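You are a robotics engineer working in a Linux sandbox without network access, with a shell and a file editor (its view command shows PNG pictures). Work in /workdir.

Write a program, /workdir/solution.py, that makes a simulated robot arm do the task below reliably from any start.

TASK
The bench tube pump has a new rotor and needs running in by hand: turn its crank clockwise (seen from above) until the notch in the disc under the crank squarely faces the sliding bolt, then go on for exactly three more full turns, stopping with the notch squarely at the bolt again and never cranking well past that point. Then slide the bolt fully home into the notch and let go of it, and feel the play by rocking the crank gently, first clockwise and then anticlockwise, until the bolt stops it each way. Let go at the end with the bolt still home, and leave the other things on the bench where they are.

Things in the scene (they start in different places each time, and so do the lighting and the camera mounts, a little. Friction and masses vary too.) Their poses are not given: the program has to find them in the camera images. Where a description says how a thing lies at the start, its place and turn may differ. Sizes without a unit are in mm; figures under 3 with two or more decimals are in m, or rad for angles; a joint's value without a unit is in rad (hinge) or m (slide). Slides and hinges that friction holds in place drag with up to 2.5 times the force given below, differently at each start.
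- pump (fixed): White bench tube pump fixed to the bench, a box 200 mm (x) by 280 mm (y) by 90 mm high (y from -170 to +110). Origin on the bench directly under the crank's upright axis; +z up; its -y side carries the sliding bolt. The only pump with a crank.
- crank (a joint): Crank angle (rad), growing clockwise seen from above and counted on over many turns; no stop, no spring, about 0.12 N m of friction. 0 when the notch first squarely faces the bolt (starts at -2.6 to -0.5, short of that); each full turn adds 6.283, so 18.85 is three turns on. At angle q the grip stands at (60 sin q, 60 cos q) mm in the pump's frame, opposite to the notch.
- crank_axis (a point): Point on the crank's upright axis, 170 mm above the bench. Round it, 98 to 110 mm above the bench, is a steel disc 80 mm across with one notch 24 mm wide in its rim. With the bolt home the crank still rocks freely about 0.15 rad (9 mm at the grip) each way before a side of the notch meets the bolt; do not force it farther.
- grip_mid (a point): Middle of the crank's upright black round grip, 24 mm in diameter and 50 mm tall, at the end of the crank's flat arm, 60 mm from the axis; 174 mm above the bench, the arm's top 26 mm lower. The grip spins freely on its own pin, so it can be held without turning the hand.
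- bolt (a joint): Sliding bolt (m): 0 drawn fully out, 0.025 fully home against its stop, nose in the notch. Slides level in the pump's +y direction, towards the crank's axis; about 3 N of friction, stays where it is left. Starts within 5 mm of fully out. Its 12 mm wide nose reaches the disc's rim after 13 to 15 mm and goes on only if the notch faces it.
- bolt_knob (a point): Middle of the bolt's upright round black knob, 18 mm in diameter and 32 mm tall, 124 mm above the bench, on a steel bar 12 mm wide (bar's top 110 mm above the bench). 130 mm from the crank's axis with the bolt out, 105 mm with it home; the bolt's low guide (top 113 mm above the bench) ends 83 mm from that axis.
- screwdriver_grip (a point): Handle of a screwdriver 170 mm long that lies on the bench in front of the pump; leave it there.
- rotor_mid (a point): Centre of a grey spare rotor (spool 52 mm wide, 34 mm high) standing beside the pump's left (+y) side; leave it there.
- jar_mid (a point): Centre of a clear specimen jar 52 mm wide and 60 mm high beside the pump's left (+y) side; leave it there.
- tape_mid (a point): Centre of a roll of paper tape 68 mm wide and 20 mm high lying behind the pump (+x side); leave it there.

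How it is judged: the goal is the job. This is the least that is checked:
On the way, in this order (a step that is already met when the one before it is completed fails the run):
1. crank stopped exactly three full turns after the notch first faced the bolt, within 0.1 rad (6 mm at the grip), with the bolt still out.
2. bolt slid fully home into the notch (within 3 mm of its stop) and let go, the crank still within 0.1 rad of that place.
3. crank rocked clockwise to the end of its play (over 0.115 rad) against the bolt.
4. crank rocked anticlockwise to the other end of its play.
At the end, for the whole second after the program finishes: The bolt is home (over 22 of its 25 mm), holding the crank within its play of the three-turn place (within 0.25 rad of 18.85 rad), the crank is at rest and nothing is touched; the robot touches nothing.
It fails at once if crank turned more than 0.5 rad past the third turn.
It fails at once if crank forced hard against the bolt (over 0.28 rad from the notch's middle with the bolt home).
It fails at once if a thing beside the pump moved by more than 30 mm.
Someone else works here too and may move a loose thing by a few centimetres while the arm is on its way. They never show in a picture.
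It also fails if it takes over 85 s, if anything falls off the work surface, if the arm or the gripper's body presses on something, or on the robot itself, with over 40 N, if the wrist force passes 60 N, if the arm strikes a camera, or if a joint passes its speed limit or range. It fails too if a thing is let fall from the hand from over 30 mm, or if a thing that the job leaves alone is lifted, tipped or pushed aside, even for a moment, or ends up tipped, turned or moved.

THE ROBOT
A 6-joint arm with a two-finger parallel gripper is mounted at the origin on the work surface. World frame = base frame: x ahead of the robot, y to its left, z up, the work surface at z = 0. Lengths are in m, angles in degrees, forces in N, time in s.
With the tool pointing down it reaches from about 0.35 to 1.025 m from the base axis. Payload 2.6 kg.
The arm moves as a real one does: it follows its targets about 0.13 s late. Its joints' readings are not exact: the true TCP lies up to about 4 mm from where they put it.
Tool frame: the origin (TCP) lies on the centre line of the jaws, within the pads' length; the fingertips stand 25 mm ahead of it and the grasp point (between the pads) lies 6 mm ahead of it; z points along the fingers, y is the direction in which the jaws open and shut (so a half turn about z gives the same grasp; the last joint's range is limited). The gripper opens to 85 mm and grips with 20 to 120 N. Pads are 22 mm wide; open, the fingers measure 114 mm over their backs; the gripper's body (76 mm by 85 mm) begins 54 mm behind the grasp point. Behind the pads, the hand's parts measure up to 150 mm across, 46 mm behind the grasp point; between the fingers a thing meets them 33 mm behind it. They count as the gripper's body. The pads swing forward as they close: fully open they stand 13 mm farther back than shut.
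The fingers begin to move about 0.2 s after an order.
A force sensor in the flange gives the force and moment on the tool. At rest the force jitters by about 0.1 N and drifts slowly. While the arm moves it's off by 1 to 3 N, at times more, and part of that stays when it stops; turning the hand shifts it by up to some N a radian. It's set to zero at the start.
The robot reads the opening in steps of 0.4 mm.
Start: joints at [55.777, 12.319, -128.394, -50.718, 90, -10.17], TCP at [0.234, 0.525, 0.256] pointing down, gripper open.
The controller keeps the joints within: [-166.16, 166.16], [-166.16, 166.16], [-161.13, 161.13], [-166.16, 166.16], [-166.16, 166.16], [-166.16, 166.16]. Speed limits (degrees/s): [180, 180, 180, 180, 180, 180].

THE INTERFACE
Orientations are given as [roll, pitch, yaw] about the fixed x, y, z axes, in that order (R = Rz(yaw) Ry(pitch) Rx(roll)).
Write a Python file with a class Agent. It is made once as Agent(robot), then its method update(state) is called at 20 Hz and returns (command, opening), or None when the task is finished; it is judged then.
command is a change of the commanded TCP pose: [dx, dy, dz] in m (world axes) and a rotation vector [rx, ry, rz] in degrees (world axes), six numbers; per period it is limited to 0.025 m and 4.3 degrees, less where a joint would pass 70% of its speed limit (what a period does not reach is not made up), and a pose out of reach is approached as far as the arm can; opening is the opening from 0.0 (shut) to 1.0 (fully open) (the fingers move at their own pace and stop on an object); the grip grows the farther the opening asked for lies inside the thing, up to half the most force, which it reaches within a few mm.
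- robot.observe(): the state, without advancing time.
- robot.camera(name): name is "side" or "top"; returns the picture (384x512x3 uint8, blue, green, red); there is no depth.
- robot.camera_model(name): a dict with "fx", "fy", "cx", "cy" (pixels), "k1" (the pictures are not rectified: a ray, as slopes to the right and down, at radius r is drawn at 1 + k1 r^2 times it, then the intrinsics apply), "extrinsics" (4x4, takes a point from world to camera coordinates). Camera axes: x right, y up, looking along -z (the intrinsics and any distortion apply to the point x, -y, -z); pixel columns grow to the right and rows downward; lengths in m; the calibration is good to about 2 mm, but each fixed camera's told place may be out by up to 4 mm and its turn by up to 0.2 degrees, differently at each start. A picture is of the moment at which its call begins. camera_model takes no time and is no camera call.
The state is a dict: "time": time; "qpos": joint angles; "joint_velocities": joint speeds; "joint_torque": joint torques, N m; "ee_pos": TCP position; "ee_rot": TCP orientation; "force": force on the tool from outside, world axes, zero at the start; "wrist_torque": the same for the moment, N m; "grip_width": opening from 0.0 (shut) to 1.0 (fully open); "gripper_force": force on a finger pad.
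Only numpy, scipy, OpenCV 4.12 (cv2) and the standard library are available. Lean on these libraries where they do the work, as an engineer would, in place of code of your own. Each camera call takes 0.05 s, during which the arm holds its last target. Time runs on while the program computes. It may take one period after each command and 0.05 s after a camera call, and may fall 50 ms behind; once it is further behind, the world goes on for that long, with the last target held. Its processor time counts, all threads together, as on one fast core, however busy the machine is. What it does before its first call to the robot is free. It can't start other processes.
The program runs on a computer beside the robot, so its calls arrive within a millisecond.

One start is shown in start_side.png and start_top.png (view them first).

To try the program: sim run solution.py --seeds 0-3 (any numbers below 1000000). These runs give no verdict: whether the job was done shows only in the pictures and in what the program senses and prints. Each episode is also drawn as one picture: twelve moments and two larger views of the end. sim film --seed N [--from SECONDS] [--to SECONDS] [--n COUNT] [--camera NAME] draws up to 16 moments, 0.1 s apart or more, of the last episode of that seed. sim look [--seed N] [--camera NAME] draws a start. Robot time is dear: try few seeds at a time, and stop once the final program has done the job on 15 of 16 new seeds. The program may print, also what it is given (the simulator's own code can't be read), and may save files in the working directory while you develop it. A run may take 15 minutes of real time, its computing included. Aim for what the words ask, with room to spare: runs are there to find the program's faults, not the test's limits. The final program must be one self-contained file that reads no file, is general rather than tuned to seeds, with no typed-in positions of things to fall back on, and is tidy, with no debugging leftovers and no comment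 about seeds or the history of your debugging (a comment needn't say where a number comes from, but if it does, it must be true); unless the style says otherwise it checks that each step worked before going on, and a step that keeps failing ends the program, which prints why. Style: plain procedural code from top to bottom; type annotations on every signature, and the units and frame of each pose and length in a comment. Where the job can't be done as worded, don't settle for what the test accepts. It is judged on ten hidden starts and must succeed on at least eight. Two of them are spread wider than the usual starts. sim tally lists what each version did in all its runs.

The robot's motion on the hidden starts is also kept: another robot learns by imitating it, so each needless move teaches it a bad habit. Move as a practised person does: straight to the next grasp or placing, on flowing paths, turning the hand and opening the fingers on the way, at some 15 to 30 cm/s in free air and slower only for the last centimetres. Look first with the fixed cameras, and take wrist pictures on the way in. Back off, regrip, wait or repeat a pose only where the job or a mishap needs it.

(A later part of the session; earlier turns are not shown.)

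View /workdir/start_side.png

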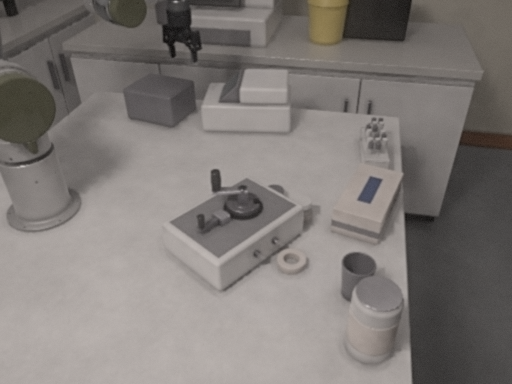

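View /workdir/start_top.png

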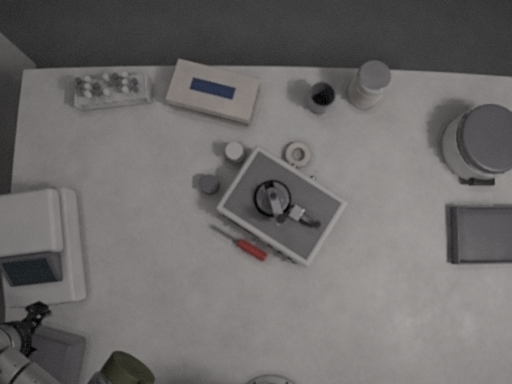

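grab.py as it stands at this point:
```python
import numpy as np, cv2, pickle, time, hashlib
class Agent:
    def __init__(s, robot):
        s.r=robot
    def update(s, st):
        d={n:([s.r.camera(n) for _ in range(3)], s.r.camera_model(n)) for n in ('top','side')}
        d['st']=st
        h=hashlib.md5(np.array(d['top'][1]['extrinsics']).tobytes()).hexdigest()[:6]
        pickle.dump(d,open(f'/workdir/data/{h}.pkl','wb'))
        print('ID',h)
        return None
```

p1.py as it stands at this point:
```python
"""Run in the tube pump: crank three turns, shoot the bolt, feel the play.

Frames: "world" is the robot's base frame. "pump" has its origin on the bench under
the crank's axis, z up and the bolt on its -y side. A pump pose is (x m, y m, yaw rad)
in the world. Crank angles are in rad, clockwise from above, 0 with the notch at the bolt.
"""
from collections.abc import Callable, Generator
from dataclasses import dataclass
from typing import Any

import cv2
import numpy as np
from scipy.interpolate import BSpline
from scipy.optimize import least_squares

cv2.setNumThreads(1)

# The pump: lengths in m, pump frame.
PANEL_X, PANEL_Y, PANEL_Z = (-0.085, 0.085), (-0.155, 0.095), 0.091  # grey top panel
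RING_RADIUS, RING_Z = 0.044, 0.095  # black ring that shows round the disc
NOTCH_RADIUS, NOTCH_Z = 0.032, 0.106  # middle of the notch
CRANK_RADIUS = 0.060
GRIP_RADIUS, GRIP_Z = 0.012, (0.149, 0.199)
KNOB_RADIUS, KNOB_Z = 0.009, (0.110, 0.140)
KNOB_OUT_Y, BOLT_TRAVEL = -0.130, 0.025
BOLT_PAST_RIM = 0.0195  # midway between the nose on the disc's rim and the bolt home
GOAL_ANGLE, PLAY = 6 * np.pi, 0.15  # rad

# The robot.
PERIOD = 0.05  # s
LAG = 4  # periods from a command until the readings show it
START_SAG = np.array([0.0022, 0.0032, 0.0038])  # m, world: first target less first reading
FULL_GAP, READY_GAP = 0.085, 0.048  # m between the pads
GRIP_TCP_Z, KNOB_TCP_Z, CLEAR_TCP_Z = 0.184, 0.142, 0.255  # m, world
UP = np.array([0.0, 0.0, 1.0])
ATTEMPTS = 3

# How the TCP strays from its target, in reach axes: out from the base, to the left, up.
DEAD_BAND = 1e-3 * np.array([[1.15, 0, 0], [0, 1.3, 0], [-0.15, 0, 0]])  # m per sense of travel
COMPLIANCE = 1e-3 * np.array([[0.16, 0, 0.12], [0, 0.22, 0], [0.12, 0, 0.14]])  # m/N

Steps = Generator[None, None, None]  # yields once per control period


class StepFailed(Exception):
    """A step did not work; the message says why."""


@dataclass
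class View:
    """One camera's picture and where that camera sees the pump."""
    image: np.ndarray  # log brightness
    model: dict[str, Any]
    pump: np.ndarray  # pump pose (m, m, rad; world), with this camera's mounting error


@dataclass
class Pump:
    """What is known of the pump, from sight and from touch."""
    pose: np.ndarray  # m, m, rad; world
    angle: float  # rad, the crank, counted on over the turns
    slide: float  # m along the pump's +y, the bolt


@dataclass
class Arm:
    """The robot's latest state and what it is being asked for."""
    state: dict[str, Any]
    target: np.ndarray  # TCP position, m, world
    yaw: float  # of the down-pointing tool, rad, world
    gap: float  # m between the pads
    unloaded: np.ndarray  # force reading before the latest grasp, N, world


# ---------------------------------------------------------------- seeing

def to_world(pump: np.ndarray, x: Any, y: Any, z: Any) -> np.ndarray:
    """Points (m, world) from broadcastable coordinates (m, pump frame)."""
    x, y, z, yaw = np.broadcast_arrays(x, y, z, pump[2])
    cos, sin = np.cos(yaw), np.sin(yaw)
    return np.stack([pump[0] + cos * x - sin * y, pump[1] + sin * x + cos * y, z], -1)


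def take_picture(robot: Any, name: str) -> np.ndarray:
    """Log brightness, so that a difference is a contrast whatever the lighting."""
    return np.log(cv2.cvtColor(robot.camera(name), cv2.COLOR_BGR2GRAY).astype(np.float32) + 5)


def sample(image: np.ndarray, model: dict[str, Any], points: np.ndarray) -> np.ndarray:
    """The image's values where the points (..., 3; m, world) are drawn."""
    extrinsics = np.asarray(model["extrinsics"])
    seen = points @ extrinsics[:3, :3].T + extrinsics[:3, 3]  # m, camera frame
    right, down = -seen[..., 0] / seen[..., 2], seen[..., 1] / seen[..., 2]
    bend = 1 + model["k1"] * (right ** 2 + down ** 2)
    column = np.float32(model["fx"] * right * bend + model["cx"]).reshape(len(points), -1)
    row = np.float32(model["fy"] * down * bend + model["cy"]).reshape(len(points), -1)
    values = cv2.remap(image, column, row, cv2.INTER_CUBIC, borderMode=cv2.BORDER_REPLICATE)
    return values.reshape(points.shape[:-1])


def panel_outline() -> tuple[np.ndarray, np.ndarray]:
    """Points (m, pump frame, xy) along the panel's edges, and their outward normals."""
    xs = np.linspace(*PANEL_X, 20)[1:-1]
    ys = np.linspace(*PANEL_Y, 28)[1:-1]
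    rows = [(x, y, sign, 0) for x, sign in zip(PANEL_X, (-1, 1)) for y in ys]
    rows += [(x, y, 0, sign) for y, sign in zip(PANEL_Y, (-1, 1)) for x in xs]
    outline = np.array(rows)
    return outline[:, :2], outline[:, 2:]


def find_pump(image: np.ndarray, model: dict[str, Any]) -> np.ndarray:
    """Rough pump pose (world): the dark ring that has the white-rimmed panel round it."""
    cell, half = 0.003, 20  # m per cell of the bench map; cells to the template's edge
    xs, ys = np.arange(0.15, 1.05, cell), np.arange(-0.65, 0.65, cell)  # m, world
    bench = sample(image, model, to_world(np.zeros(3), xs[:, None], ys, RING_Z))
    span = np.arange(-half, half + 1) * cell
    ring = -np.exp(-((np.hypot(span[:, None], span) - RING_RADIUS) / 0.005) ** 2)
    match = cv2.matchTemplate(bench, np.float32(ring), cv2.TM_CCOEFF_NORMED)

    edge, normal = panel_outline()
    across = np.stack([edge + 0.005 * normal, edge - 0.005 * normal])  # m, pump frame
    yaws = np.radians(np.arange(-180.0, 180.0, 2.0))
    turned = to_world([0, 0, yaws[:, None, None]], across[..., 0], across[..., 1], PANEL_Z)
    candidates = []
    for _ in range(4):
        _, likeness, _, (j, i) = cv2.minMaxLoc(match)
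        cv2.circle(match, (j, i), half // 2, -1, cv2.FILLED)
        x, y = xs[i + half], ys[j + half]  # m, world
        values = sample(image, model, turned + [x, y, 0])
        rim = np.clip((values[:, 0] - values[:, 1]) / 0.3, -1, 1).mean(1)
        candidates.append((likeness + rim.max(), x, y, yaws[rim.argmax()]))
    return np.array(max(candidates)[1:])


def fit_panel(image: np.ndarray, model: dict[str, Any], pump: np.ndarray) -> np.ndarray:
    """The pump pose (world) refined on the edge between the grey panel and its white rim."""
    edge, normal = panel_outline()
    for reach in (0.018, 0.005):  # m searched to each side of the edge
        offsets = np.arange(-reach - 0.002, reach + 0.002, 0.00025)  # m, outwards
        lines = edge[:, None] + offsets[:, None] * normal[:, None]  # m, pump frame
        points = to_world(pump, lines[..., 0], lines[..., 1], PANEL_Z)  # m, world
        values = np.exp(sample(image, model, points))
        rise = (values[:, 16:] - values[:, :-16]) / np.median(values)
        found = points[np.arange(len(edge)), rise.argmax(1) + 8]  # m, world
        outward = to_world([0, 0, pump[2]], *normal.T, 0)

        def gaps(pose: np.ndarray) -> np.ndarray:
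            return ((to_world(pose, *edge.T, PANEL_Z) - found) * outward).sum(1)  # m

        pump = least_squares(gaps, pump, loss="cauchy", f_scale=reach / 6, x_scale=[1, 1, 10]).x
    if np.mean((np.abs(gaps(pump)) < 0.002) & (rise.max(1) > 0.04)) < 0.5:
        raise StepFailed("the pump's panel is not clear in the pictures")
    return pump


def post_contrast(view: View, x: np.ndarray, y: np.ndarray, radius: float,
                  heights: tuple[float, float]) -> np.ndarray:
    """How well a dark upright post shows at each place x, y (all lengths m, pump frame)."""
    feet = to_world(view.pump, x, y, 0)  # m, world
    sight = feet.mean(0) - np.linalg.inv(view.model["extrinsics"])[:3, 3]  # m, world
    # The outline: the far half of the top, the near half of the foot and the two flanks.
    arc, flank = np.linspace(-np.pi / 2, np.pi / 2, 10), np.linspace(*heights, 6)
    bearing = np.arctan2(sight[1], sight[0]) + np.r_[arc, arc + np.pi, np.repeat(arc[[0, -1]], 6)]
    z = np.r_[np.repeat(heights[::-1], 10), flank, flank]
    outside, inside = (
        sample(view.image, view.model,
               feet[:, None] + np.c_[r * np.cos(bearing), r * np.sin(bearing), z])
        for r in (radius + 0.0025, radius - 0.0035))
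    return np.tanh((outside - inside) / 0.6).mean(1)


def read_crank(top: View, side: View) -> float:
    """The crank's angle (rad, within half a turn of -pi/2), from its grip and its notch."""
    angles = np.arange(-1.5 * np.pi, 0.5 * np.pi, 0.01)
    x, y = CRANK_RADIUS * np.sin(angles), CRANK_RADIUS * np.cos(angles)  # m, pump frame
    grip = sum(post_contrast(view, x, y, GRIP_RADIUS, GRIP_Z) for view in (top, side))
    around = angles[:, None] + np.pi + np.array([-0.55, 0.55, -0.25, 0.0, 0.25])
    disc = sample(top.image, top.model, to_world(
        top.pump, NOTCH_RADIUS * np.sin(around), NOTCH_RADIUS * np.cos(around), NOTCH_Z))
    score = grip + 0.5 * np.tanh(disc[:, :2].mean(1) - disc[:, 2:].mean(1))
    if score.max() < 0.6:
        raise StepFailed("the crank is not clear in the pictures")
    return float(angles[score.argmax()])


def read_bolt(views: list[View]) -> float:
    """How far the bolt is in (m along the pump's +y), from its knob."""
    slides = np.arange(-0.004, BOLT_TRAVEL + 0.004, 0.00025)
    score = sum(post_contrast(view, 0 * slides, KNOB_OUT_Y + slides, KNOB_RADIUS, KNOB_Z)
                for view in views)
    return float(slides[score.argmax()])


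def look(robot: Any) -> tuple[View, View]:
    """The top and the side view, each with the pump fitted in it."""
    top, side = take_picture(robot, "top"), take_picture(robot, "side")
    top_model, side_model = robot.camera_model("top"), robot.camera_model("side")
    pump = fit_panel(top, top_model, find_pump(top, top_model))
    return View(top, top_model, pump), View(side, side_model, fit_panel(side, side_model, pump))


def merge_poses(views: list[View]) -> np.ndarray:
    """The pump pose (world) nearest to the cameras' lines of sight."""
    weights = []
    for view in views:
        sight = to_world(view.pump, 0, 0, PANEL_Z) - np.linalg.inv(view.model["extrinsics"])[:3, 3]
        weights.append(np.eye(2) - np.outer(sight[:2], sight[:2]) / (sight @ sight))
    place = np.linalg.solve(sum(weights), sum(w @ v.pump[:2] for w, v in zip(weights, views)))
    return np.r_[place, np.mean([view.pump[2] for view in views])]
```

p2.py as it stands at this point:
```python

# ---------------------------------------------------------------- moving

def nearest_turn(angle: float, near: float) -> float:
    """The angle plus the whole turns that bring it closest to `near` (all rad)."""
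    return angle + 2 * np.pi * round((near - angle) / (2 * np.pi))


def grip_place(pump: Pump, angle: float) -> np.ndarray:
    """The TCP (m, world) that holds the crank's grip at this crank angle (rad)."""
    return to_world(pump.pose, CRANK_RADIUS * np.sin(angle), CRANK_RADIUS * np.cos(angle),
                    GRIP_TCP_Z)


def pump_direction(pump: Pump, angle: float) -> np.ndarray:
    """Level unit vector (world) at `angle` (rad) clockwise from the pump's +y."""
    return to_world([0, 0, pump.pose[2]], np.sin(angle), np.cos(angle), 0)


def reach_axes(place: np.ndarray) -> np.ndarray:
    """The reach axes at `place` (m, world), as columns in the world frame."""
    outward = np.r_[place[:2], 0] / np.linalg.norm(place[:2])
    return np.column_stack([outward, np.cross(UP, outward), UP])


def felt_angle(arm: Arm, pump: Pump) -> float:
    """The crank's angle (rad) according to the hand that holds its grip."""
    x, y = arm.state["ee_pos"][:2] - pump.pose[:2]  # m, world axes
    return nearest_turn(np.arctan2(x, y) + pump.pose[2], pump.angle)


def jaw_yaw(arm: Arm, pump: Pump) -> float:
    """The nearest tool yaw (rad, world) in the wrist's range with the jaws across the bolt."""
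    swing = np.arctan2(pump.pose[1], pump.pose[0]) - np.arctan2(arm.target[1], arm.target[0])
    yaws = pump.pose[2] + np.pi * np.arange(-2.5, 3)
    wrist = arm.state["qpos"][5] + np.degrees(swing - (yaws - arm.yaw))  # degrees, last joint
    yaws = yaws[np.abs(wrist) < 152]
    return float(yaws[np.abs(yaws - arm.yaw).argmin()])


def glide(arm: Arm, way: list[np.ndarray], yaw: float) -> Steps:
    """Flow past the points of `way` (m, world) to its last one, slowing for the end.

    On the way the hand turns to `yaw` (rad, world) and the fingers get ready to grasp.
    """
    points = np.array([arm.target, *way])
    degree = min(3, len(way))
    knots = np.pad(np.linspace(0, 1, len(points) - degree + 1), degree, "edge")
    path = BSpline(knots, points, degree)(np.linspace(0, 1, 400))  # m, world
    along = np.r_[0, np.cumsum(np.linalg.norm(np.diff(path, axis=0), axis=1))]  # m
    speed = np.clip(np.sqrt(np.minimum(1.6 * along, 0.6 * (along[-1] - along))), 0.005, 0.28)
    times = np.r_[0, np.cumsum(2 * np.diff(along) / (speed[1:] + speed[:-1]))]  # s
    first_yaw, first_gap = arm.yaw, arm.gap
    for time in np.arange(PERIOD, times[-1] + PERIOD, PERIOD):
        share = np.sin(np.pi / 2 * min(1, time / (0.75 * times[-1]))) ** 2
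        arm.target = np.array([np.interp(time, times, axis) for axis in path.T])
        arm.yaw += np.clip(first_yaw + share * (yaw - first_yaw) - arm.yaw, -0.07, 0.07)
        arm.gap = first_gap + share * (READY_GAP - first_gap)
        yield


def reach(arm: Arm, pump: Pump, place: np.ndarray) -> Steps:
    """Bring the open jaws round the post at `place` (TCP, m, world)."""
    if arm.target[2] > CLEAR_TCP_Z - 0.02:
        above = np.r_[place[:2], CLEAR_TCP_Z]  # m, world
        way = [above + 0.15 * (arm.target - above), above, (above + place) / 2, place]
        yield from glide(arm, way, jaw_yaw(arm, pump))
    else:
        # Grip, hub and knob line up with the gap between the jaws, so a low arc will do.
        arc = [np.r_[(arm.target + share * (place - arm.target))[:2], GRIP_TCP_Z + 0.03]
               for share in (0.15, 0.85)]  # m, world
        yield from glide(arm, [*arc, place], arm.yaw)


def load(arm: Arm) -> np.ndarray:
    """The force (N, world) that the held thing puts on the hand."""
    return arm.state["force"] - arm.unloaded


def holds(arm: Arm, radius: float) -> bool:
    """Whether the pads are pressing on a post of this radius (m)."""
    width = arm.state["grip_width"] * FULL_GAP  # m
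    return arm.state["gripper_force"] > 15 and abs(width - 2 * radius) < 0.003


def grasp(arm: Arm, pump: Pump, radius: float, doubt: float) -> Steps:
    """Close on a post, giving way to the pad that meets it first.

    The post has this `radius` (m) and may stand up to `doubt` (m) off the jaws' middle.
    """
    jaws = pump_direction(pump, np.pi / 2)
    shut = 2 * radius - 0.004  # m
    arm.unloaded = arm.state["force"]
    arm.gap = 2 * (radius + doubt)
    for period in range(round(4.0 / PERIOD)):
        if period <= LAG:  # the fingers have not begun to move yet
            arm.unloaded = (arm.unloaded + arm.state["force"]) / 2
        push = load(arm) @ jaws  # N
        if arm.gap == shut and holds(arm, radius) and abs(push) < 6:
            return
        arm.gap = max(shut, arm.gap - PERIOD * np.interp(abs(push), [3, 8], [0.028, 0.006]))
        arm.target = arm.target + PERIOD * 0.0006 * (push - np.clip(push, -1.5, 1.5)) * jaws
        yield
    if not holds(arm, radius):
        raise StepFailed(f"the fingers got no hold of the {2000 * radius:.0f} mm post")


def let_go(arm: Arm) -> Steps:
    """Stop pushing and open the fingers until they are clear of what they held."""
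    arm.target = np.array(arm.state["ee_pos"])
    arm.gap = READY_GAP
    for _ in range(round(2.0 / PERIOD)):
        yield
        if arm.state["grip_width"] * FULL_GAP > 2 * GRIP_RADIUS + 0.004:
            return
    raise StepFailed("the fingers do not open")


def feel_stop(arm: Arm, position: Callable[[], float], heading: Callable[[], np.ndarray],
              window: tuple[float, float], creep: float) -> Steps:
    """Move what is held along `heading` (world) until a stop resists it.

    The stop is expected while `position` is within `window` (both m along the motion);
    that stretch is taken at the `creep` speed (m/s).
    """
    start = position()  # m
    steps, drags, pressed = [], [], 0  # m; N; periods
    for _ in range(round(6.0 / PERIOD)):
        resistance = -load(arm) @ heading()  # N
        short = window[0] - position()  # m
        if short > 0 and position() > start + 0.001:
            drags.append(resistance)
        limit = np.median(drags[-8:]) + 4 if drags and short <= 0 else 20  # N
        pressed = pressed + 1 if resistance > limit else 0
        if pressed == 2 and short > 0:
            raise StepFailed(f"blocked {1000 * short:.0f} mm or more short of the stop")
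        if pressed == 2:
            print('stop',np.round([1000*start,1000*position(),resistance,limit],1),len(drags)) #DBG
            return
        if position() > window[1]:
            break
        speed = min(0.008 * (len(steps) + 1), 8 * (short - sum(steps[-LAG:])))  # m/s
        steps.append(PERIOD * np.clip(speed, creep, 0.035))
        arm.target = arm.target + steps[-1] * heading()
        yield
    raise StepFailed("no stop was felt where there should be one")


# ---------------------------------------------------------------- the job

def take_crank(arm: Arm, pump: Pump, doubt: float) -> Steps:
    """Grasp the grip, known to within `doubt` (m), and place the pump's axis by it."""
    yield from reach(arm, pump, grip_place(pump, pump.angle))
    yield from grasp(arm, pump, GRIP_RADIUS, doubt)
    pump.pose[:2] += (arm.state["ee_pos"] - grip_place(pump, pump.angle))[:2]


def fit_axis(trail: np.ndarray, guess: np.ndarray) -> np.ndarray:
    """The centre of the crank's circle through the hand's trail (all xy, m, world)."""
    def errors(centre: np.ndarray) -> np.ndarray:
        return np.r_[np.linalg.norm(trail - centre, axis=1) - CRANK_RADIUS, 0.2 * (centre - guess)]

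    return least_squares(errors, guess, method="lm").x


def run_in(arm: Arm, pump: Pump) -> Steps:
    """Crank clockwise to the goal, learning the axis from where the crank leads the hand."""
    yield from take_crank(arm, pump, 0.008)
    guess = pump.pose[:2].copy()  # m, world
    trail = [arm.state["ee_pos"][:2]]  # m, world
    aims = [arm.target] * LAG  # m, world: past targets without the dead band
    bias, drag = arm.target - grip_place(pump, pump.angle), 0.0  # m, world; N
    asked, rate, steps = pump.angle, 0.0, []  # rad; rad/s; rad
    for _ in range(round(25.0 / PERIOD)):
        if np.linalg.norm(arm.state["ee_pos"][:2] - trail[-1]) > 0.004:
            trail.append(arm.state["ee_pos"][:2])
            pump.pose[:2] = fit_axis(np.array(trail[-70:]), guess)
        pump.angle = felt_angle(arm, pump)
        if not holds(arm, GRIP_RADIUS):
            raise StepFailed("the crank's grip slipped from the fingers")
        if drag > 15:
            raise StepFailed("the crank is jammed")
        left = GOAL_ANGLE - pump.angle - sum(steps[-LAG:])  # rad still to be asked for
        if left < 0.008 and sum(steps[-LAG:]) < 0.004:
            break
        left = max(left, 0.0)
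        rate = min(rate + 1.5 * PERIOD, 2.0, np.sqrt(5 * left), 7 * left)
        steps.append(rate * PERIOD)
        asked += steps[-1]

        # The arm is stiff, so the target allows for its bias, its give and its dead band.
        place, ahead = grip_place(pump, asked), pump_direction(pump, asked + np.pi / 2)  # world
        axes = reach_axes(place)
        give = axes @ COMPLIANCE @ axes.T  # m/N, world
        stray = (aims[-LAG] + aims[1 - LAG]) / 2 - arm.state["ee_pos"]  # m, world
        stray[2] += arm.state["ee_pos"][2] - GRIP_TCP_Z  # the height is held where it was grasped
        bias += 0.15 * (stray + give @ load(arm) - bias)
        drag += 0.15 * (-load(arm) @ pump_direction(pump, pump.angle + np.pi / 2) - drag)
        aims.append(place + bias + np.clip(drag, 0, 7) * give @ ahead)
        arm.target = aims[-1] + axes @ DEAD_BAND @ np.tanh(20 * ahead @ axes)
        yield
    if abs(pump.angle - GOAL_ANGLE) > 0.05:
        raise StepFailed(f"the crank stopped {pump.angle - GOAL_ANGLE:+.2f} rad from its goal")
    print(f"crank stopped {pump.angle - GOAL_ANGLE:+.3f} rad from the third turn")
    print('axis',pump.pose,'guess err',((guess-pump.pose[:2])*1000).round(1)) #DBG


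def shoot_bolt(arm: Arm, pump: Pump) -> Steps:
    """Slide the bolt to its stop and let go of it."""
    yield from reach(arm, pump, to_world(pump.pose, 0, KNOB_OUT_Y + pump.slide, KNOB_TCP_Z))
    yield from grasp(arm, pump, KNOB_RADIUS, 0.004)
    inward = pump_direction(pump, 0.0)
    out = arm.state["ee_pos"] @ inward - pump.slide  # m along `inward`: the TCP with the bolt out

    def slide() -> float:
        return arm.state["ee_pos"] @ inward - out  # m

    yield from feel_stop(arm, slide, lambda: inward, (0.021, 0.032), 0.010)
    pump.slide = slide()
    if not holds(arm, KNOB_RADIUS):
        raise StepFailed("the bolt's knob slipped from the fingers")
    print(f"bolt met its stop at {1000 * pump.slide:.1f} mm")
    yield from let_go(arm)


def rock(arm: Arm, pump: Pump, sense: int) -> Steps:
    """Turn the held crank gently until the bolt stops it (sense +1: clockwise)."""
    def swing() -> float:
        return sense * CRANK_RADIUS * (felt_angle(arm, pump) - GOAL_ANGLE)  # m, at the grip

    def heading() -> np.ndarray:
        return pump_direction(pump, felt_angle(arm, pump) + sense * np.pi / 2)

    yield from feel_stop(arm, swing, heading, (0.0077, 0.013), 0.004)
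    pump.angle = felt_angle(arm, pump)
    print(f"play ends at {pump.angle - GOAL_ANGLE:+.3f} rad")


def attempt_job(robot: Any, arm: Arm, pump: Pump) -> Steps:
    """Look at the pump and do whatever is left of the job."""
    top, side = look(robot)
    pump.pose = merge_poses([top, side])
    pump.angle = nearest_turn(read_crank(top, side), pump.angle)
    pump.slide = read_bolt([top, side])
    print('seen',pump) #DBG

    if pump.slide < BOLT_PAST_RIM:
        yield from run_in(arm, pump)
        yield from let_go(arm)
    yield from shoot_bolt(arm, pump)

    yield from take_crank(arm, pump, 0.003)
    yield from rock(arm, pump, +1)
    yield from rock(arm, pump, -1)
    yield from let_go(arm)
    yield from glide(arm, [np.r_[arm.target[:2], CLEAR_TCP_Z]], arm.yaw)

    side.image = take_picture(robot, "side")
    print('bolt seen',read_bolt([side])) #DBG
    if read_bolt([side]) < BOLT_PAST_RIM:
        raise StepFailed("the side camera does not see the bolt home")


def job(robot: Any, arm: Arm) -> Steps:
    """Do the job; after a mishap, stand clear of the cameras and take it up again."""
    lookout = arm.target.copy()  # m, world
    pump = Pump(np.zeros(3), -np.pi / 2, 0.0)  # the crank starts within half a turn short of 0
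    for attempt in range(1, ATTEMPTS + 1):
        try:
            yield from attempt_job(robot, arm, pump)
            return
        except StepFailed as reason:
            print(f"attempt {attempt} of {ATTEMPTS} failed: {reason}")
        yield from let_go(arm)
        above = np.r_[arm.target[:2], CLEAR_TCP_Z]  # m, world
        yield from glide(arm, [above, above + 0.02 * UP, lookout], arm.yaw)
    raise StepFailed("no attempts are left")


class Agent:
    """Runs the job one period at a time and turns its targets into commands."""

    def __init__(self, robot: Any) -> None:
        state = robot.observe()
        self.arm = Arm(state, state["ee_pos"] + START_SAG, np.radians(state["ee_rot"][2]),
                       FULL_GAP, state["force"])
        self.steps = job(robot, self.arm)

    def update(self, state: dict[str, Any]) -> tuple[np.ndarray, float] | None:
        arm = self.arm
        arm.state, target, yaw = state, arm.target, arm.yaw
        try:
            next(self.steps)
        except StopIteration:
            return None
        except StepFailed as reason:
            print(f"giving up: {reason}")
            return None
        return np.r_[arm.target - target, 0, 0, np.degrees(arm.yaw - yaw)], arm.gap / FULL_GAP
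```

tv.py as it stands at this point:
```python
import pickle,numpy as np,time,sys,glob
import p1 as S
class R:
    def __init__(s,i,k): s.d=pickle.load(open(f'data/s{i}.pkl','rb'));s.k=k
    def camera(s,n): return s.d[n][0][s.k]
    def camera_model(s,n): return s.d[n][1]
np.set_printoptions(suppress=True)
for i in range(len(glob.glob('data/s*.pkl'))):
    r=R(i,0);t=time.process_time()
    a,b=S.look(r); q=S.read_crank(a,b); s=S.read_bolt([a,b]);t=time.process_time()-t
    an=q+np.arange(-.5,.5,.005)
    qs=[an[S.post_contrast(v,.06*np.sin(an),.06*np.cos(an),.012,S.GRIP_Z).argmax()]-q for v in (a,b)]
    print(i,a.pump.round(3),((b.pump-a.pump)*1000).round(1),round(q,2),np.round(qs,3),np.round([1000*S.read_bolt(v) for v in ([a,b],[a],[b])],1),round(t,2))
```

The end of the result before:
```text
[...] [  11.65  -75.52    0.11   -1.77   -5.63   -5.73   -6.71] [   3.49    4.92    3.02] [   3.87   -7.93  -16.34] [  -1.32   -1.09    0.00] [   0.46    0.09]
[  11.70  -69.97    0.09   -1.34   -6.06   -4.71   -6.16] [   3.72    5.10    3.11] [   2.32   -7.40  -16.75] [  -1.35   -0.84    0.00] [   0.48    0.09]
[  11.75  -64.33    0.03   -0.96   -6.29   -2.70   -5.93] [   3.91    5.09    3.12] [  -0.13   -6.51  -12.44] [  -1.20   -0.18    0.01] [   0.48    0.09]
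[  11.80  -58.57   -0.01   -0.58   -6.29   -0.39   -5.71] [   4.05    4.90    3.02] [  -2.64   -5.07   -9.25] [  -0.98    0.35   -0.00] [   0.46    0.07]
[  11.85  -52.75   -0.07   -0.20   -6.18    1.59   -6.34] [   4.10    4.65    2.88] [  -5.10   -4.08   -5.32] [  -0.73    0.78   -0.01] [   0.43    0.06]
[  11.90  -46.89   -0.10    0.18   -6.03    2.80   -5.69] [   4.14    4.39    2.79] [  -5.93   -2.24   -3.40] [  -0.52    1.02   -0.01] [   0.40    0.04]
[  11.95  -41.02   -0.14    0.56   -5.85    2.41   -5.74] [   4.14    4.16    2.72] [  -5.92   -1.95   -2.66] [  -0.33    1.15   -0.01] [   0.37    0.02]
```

```bash
cd /workdir; python3 - <<'E'
def rep(a,b):
    global s
    assert s.count(a)==1,a
    s=s.replace(a,b)
s=open('p1.py').read()
rep("GOAL_ANGLE, PLAY = 6 * np.pi, 0.15  # rad\n","""BOLT_STOP = (BOLT_PAST_RIM, 0.032)  # slides between which the bolt's stop is accepted
PLAY_STOP = (0.0077, 0.013)  # swings of the grip between which an end of the play is accepted
GOAL_ANGLE = 6 * np.pi  # rad
SEEN_DOUBT, FELT_DOUBT = 0.008, 0.0035  # error allowed for in a place known by sight, by touch
""")
rep("""    slide: float  # m along the pump's +y, the bolt
""","""    slide: float  # m along the pump's +y, the bolt
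    doubt: float  # m by which the pose's place may be out
""")
open('p1.py','w').write(s)
s=open('p2.py').read()
rep("""    first_yaw, first_gap = arm.yaw, arm.gap
""","""    first_yaw, first_gap = arm.yaw, arm.gap
    times *= max(1, 1.8 * abs(yaw - first_yaw) / times[-1])  # leave the wrist time to turn
""")
rep("arm.yaw += np.clip(first_yaw + share * (yaw - first_yaw) - arm.yaw, -0.07, 0.07)","arm.yaw = first_yaw + share * (yaw - first_yaw)")
a=s.index("    if arm.target[2] > CLEAR");b=s.index("def load")
s=s[:a]+'''    if arm.target[2] > CLEAR_TCP_Z - 0.02:
        above = np.r_[place[:2], CLEAR_TCP_Z]  # m, world
        way = [above + 0.15 * (arm.target - above), above, (above + place) / 2]  # m, world
        yaw = jaw_yaw(arm, pump)
    else:
        # Grip, hub and knob line up with the gap between the jaws, so a low arc will do.
        way = [np.r_[(arm.target + share * (place - arm.target))[:2], GRIP_TCP_Z + 0.03]
               for share in (0.15, 0.85)]  # m, world
        yaw = arm.yaw
    for _ in glide(arm, [*way, place], yaw):
        yield
        if np.linalg.norm(load(arm)) > 20:
            raise StepFailed("the hand bumped into something on its way")


'''+s[b:]
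rep("that the held thing puts on the hand","that things put on the hand")
rep('''radius: float, doubt: float) -> Steps:
    """Close on a post, giving way to the pad that meets it first.

    The post has this `radius` (m) and may stand up to `doubt` (m) off the jaws' middle.
    """''','''radius: float) -> Steps:
    """Close on a post of this radius (m), giving way to the pad that meets it first."""''')
rep("(radius + doubt)","(radius + pump.doubt)")
rep('''        arm.target = arm.target + steps[-1] * heading()
''','''        sideways = load(arm) + resistance * heading()  # N, world
        arm.target = arm.target + steps[-1] * heading() + 0.08 * give(arm, sideways)
''')
rep('''def holds(''','''def give(arm: Arm, force: np.ndarray) -> np.ndarray:
    """How far (m, world) this force (N, world) pushes the TCP off its target."""
    axes = reach_axes(arm.target)
    return axes @ COMPLIANCE @ axes.T @ force


def holds(''')
rep('''pump: Pump, doubt: float) -> Steps:
    """Grasp the grip, known to within `doubt` (m), and place the pump's axis by it."""''','''pump: Pump) -> Steps:
    """Grasp the crank's grip, and place the pump's axis by where the hand finds it."""''')
rep("GRIP_RADIUS, doubt)","GRIP_RADIUS)");rep("pump, 0.008)","pump)");rep("KNOB_RADIUS, 0.004)","KNOB_RADIUS)");rep("pump, 0.003)","pump)")
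a=s.index("        # The arm is stiff");b=s.index("        yield\n",a)
s=s[:a]+'''        # The arm is stiff, so the target allows for its bias, its give and its dead band.
        stray = (aims[-LAG] + aims[1 - LAG]) / 2 - np.r_[hand, GRIP_TCP_Z]  # m, world
        bias += 0.15 * (stray + give(arm, load(arm)) - bias)
        drag += 0.15 * (-load(arm) @ pump_direction(pump, pump.angle + np.pi / 2) - drag)
        ahead = pump_direction(pump, asked + np.pi / 2)
        aims.append(grip_place(pump, asked) + bias + give(arm, np.clip(drag, 0, 7) * ahead))
        axes = reach_axes(aims[-1])
        arm.target = aims[-1] + axes @ DEAD_BAND @ np.tanh(20 * ahead @ axes)
'''+s[b:]
rep('''        if np.linalg.norm(arm.state["ee_pos"][:2] - trail[-1]) > 0.004:
            trail.append(arm.state["ee_pos"][:2])
''','''        hand = arm.state["ee_pos"][:2]  # m, world
        if np.linalg.norm(hand - trail[-1]) > 0.004:
            trail.append(hand)
''')
rep("if left < 0.008 and sum(steps[-LAG:]) < 0.004:","if pump.angle > GOAL_ANGLE - 0.008:")
rep("7 * left)\n","7 * left + 0.04)\n")
rep("    print(f\"crank stopped","    pump.doubt = FELT_DOUBT\n    print(f\"crank stopped")
rep("(0.021, 0.032)","BOLT_STOP");rep("(0.0077, 0.013)","PLAY_STOP")
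rep("pump.pose = merge_poses([top, side])","pump.pose, pump.doubt = merge_poses([top, side]), SEEN_DOUBT")
rep("    pump = Pump(np.zeros(3), -np.pi / 2, 0.0)  # the crank starts within half a turn short of 0","    pump = Pump(np.zeros(3), -np.pi / 2, 0.0, np.inf)  # the crank starts between -pi and 0")
rep('''        yield from let_go(arm)
        above = np.r_[arm.target[:2], CLEAR_TCP_Z]  # m, world
        yield from glide(arm, [above, above + 0.02 * UP, lookout], arm.yaw)
''','''        if np.linalg.norm(arm.target - lookout) > 0.01:
            yield from let_go(arm)
            above = np.r_[arm.target[:2], CLEAR_TCP_Z]  # m, world
            yield from glide(arm, [above, above + 0.02 * UP, lookout], arm.yaw)
''')
open('p2.py','w').write(s)
E
sim run grab.py --seeds 24-59 | grep -E "^seed.*ran|ID" | paste - - | awk '{gsub(":","",$2); print "mv data/"$NF".pkl data/s"$2".pkl"}' | sh
sed 's/^    if np.mean((np.abs(gaps/    print("in %.2f %.2f"%(np.mean((np.abs(gaps(pump)) < 0.002) \& (rise.max(1) > 0.04)),np.median(rise.max(1))),end=" ")\n&/; s/^    if score.max() < 0.6/    print("sc %.2f %.2f"%(score.max(),score[abs(angles-angles[score.argmax()])>.4].max()),end=" ")\n&/' p1.py > p1d.py; sed -i 's/import p1 as/import p1d as/' tv.py; python3 tv.py
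```

```text
in 1.00 0.25 in 0.97 0.24 sc 1.64 0.17 0 [ 0.669 -0.039 -0.427] [-4.3 -1.7 -0.5] -0.89 [0.   0.01] [5.3 3.8 6. ] 0.04
in 1.00 0.28 in 0.94 0.26 sc 1.62 0.26 1 [0.539 0.033 0.336] [  5.5 -10.8  -5.5] -1.97 [-0.01   0.005] [1.5 0.3 3.3] 0.03
in 1.00 0.31 in 0.92 0.24 sc 1.63 0.26 2 [ 0.623 -0.011 -0.076] [-1.8 -0.1  2.7] -1.37 [0.    0.015] [4.  3.8 4.5] 0.03
in 1.00 0.23 in 0.95 0.22 sc 1.68 0.25 3 [ 0.573 -0.085  0.224] [ 1.6 -0.9 -4.6] -2.4 [0.01 0.  ] [1.5 1.3 2.5] 0.03
in 1.00 0.23 in 0.95 0.21 sc 1.60 0.27 4 [ 0.577 -0.026 -0.344] [ 1.  -1.6  3.5] -1.3 [ 0.01 -0.01] [2.3 2.3 2. ] 0.03
in 1.00 0.29 in 0.84 0.22 sc 1.79 0.23 5 [ 0.49   0.149 -0.118] [-1.6 -0.3  7.2] -2.49 [-0.005  0.03 ] [2.  0.8 4. ] 0.03
in 1.00 0.22 in 0.97 0.24 sc 1.62 0.19 6 [ 0.644 -0.024 -0.317] [ 2.8  2.2 -5.1] -0.52 [ 0.   -0.01] [2.8 2.3 3. ] 0.03
in 1.00 0.25 in 0.91 0.21 sc 1.73 0.18 7 [0.467 0.147 0.092] [-1.9  1.   3.6] -1.95 [-0.01  -0.035] [4.3 4.  5.3] 0.03
in 1.00 0.25 in 0.91 0.17 sc 1.60 0.31 8 [0.434 0.242 0.698] [-0.2 -6.3  5.4] -0.75 [-0.01   0.035] [2.  1.5 2.8] 0.03
in 1.00 0.24 in 0.93 0.15 sc 1.38 0.25 9 [ 0.495 -0.065  0.017] [-8.  -1.6  8.3] -1.09 [-0.005  0.01 ] [5.8 3.5 7.3] 0.03
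in 1.00 0.24 in 0.95 0.19 sc 1.19 0.24 10 [ 0.655 -0.049 -0.373] [-1.9  7.4  4.8] -1.53 [-0.055  0.02 ] [0.5 0.8 0.3] 0.03
in 1.00 0.21 in 0.80 0.18 sc 1.42 0.21 11 [ 0.611 -0.034 -0.921] [ 4.4  1.5 -4.3] -2.28 [0.01 0.  ] [4.8 5.8 4. ] 0.03
in 1.00 0.24 in 0.98 0.21 sc 1.95 0.17 12 [ 0.489  0.053 -0.203] [-6.2 -1.5  6.6] -1.87 [ 0.   -0.01] [1.  0.  1.5] 0.03
in 0.95 0.22 in 0.89 0.18 sc 1.25 0.23 13 [0.484 0.22  0.154] [-6.1  0.8  0.9] -2.41 [0.005 0.02 ] [4.5 4.5 4. ] 0.03
in 1.00 0.25 in 0.97 0.26 sc 1.34 0.25 14 [ 0.627 -0.074 -0.214] [ 1.  -7.1 -0.2] -1.27 [0.145 0.01 ] [2.8 2.8 2.8] 0.03
in 1.00 0.25 in 0.95 0.23 sc 1.52 0.18 15 [ 0.527  0.098 -0.476] [ 0.4 -2.9 -1.6] -1.39 [ 0.04 -0.02] [0.8 0.  1.5] 0.03
in 1.00 0.22 in 0.94 0.21 sc 1.87 0.25 16 [ 0.488 -0.062 -0.502] [ 1.6 -1.8  5.9] -1.29 [ 0.005 -0.01 ] [ 0.   0.  -0.2] 0.03
in 1.00 0.20 in 0.93 0.21 sc 1.45 0.29 17 [ 0.606 -0.028 -0.002] [ 3.  -6.1  0.8] -2.15 [-0.005  0.04 ] [0.8 0.5 3. ] 0.03
in 1.00 0.31 in 0.92 0.28 sc 1.65 0.50 18 [ 0.59   0.132 -0.54 ] [-1.4  5.7  3.7] -0.56 [ 0.015 -0.005] [2.3 1.  2.3] 0.03
in 0.99 0.28 in 0.97 0.25 sc 1.71 0.26 19 [ 0.544  0.06  -0.339] [-1.9 -5.1 -0. ] -1.94 [-0.01  0.  ] [3.8 3.8 3.3] 0.03
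in 1.00 0.26 in 0.94 0.24 sc 1.65 0.26 20 [ 0.591 -0.031 -0.06 ] [ 1.2 -3.6  5.4] -1.75 [0.02  0.005] [ 0.5 -1.   1.8] 0.03
in 0.99 0.18 in 0.94 0.16 sc 1.70 0.19 21 [ 0.613  0.01  -0.658] [-4.4 -9.  -0.9] -1.28 [-0.005  0.   ] [4.5 3.5 5. ] 0.03
in 1.00 0.31 in 0.95 0.25 sc 1.61 0.23 22 [ 0.548  0.021 -0.177] [-2.2  2.8  2.8] -1.64 [ 0.   -0.01] [4.8 4.  5.8] 0.03
in 1.00 0.24 in 0.94 0.24 sc 1.68 0.21 23 [ 0.625  0.054 -0.239] [-5.3 -1.1  4.9] -1.22 [ 0.    -0.015] [4.5 4.  5.3] 0.03
in 0.99 0.32 in 0.95 0.29 sc 1.78 0.32 24 [ 0.478 -0.047  0.111] [  3.7 -15.    0.4] -1.43 [-0.015  0.005] [4.5 3.  5.5] 0.03
in 1.00 0.20 in 0.92 0.22 sc 1.56 0.21 25 [0.553 0.003 0.069] [ 3.6  4.6 -3.4] -2.59 [0.005 0.   ] [0.8 0.5 0.8] 0.03
in 1.00 0.27 in 0.93 0.27 sc 1.53 0.38 26 [ 0.573 -0.017  0.004] [ 4.4 -3.   6.6] -0.88 [0. 0.] [2.5 1.8 2.8] 0.03
in 1.00 0.29 in 0.97 0.24 sc 1.84 0.18 27 [ 0.518  0.017 -0.523] [-4.6 -0.1 -4.1] -0.64 [-0.015  0.   ] [3.8 3.  4.5] 0.03
in 1.00 0.27 in 0.89 0.22 sc 1.58 0.28 28 [ 0.601  0.222 -0.337] [ 3.2 -6.6 -4.1] -2.45 [-0.005 -0.065] [2.  1.8 2.8] 0.03
in 1.00 0.25 in 0.93 0.23 sc 1.69 0.20 29 [ 0.553 -0.021  0.027] [ 0.1 -1.2 -5. ] -2.34 [ 0.005 -0.01 ] [-0.2 -0.2  0.3] 0.03
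in 1.00 0.28 in 0.92 0.28 sc 1.54 0.17 30 [ 0.643 -0.054  0.218] [ 3.6 -1.2 -1.4] -0.92 [ 0.01  -0.045] [5.5 5.3 6.3] 0.03
in 0.99 0.25 in 0.97 0.27 sc 1.39 0.22 31 [ 0.61  -0.109 -0.212] [-11.1  -3.4   1. ] -1.16 [ 0.045 -0.015] [ 0.3 -0.7  0.8] 0.03
in 0.93 0.18 in 0.82 0.14 sc 1.80 0.24 32 [0.477 0.118 0.223] [ 1.1 -2.6 -0.1] -1.15 [0. 0.] [4.5 4.3 4.8] 0.03
in 1.00 0.30 in 0.95 0.25 sc 1.46 0.21 33 [ 0.609  0.057 -0.074] [ 0.2 -4.7  1.5] -1.35 [ 0.005 -0.02 ] [1.5 0.  3. ] 0.03
in 0.99 0.25 in 0.90 0.19 sc 1.42 0.42 34 [ 0.504  0.22  -0.066] [ 3.3  5.  -4.6] -1.57 [ 0.015 -0.04 ] [4.  4.3 4. ] 0.03
in 1.00 0.23 in 0.92 0.25 sc 1.37 0.53 35 [ 0.447 -0.072  0.003] [-0.3 -4.5  0.4] -2.41 [ 0.005 -0.035] [ 0.3 -2.7  1.3] 0.03
in 1.00 0.31 in 0.98 0.26 sc 1.67 0.31 36 [ 0.482 -0.004 -0.372] [-1.5  6.  -2.4] -1.18 [0.005 0.01 ] [1.5 0.8 2.3] 0.03
in 1.00 0.29 in 0.98 0.19 sc 1.40 0.22 37 [ 0.581 -0.047  0.268] [-3.8 -0.9 -0.2] -1.93 [-0.025  0.075] [ 0.8  0.8 -4. ] 0.03
in 1.00 0.25 in 0.89 0.25 sc 1.61 0.16 38 [0.544 0.101 0.347] [-1.4  5.6  3. ] -0.64 [ 0.035 -0.005] [ 0.  -0.5  0.8] 0.03
in 1.00 0.27 in 0.94 0.23 sc 1.32 0.29 39 [ 0.614 -0.017  0.038] [ 2.1 -2.3 -1.4] -1.38 [ 0.435 -0.01 ] [4.3 3.8 5. ] 0.03
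in 1.00 0.22 in 0.97 0.20 sc 1.36 0.08 40 [ 0.611 -0.009 -0.453] [10.8  5.6 -2.4] -1.15 [ 0.005 -0.015] [5.5 4.8 5.8] 0.03
in 1.00 0.20 in 0.95 0.20 sc 1.62 0.28 41 [0.538 0.06  0.035] [ 3.3 -7.  -1.1] -0.82 [0. 0.] [1.8 0.8 3.5] 0.03
in 0.99 0.21 in 0.90 0.21 sc 1.62 0.24 42 [0.508 0.067 0.21 ] [-0.7  4.2  3.6] -2.4 [-0.04   0.005] [4.8 4.5 5.8] 0.03
in 1.00 0.30 in 0.95 0.25 sc 1.59 0.37 43 [ 0.514 -0.069  0.193] [ 7.7 -4.9 -5.4] -1.35 [-0.025  0.03 ] [ 1.  -1.5  2.8] 0.03
in 1.00 0.24 in 0.97 0.22 sc 1.50 0.22 44 [ 0.528 -0.103  0.58 ] [-1.5 -7.   2.1] -2.26 [0.005 0.005] [4.5 4.5 4.3] 0.03
in 1.00 0.26 in 0.94 0.23 sc 1.69 0.27 45 [ 0.557 -0.022 -0.144] [-7.7  4.   0.7] -1.53 [0.    0.005] [3.5 3.3 3.5] 0.03
in 0.99 0.22 in 0.91 0.22 sc 1.87 0.33 46 [ 0.505 -0.034  0.082] [-1.7  2.7  1.6] -0.64 [0.01 0.  ] [0.3 0.3 0.5] 0.03
in 1.00 0.29 in 0.98 0.22 sc 1.90 0.14 47 [ 0.455 -0.004 -0.36 ] [-4.2 -6.1  3.1] -0.57 [-0.005  0.   ] [ 0.3 -0.5  0.8] 0.03
in 1.00 0.26 in 0.95 0.22 sc 1.92 0.25 48 [ 0.493 -0.03  -0.125] [-5.1  6.1  5.4] -1.24 [0.01 0.  ] [3.8 3.8 3.5] 0.03
in 1.00 0.30 in 0.89 0.27 sc 1.61 0.25 49 [0.569 0.038 0.218] [2.7 1.3 2.7] -1.23 [0.01 0.  ] [1.  0.3 4.3] 0.03
in 1.00 0.26 in 0.91 0.23 sc 1.71 0.28 50 [0.515 0.09  0.741] [ 4.5 -1.   0.6] -2.12 [0.   0.01] [4.  3.3 5. ] 0.03
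in 1.00 0.27 in 0.94 0.20 sc 1.30 0.09 51 [ 0.524 -0.086 -0.394] [-3.9 -3.9  1.3] -0.95 [0. 0.] [1.  0.3 1.3] 0.03
in 0.99 0.22 in 0.95 0.21 sc 1.81 0.16 52 [ 0.556  0.044 -0.348] [4.7 4.3 0. ] -1.44 [ 0.005 -0.02 ] [5.  5.3 5. ] 0.03
in 1.00 0.30 in 0.83 0.26 sc 1.87 0.28 53 [0.503 0.121 0.558] [ 3.6  5.3 -5.6] -2.37 [-0.005  0.005] [3.8 3.  4.5] 0.03
in 0.99 0.19 in 0.91 0.22 sc 1.52 0.27 54 [ 0.647 -0.021 -0.181] [-3.3  2.4 -3.5] -2.43 [-0.01   0.005] [2.5 1.8 3.3] 0.03
in 1.00 0.23 in 0.95 0.20 sc 1.68 0.16 55 [ 0.593  0.01  -0.238] [5.6 0.5 3.1] -1.56 [ 0.    -0.005] [4.  3.8 4.3] 0.03
in 1.00 0.30 in 0.93 0.28 sc 1.70 0.21 56 [ 0.573 -0.031  0.298] [-0.4  1.3  3.3] -1.47 [ 0.01 -0.01] [ 1.3 -0.5  2.3] 0.03
in 1.00 0.26 in 0.86 0.22 sc 1.85 0.25 57 [ 0.519  0.045 -0.508] [-1.8 -1.6  1.2] -1.77 [-0.01  0.01] [ 1.  -0.2  1.8] 0.03
in 1.00 0.19 in 0.97 0.19 sc 1.57 0.18 58 [ 0.569  0.046 -0.37 ] [ 0.4 -1.5 -2.5] -0.81 [ 0.01  -0.005] [1.  0.8 1. ] 0.03
in 1.00 0.30 in 0.97 0.24 sc 1.57 0.27 59 [ 0.534  0.031 -0.396] [-0.3  5.1  0.2] -2.24 [-0.005  0.   ] [-0.2 -0.7  0.5] 0.03
```

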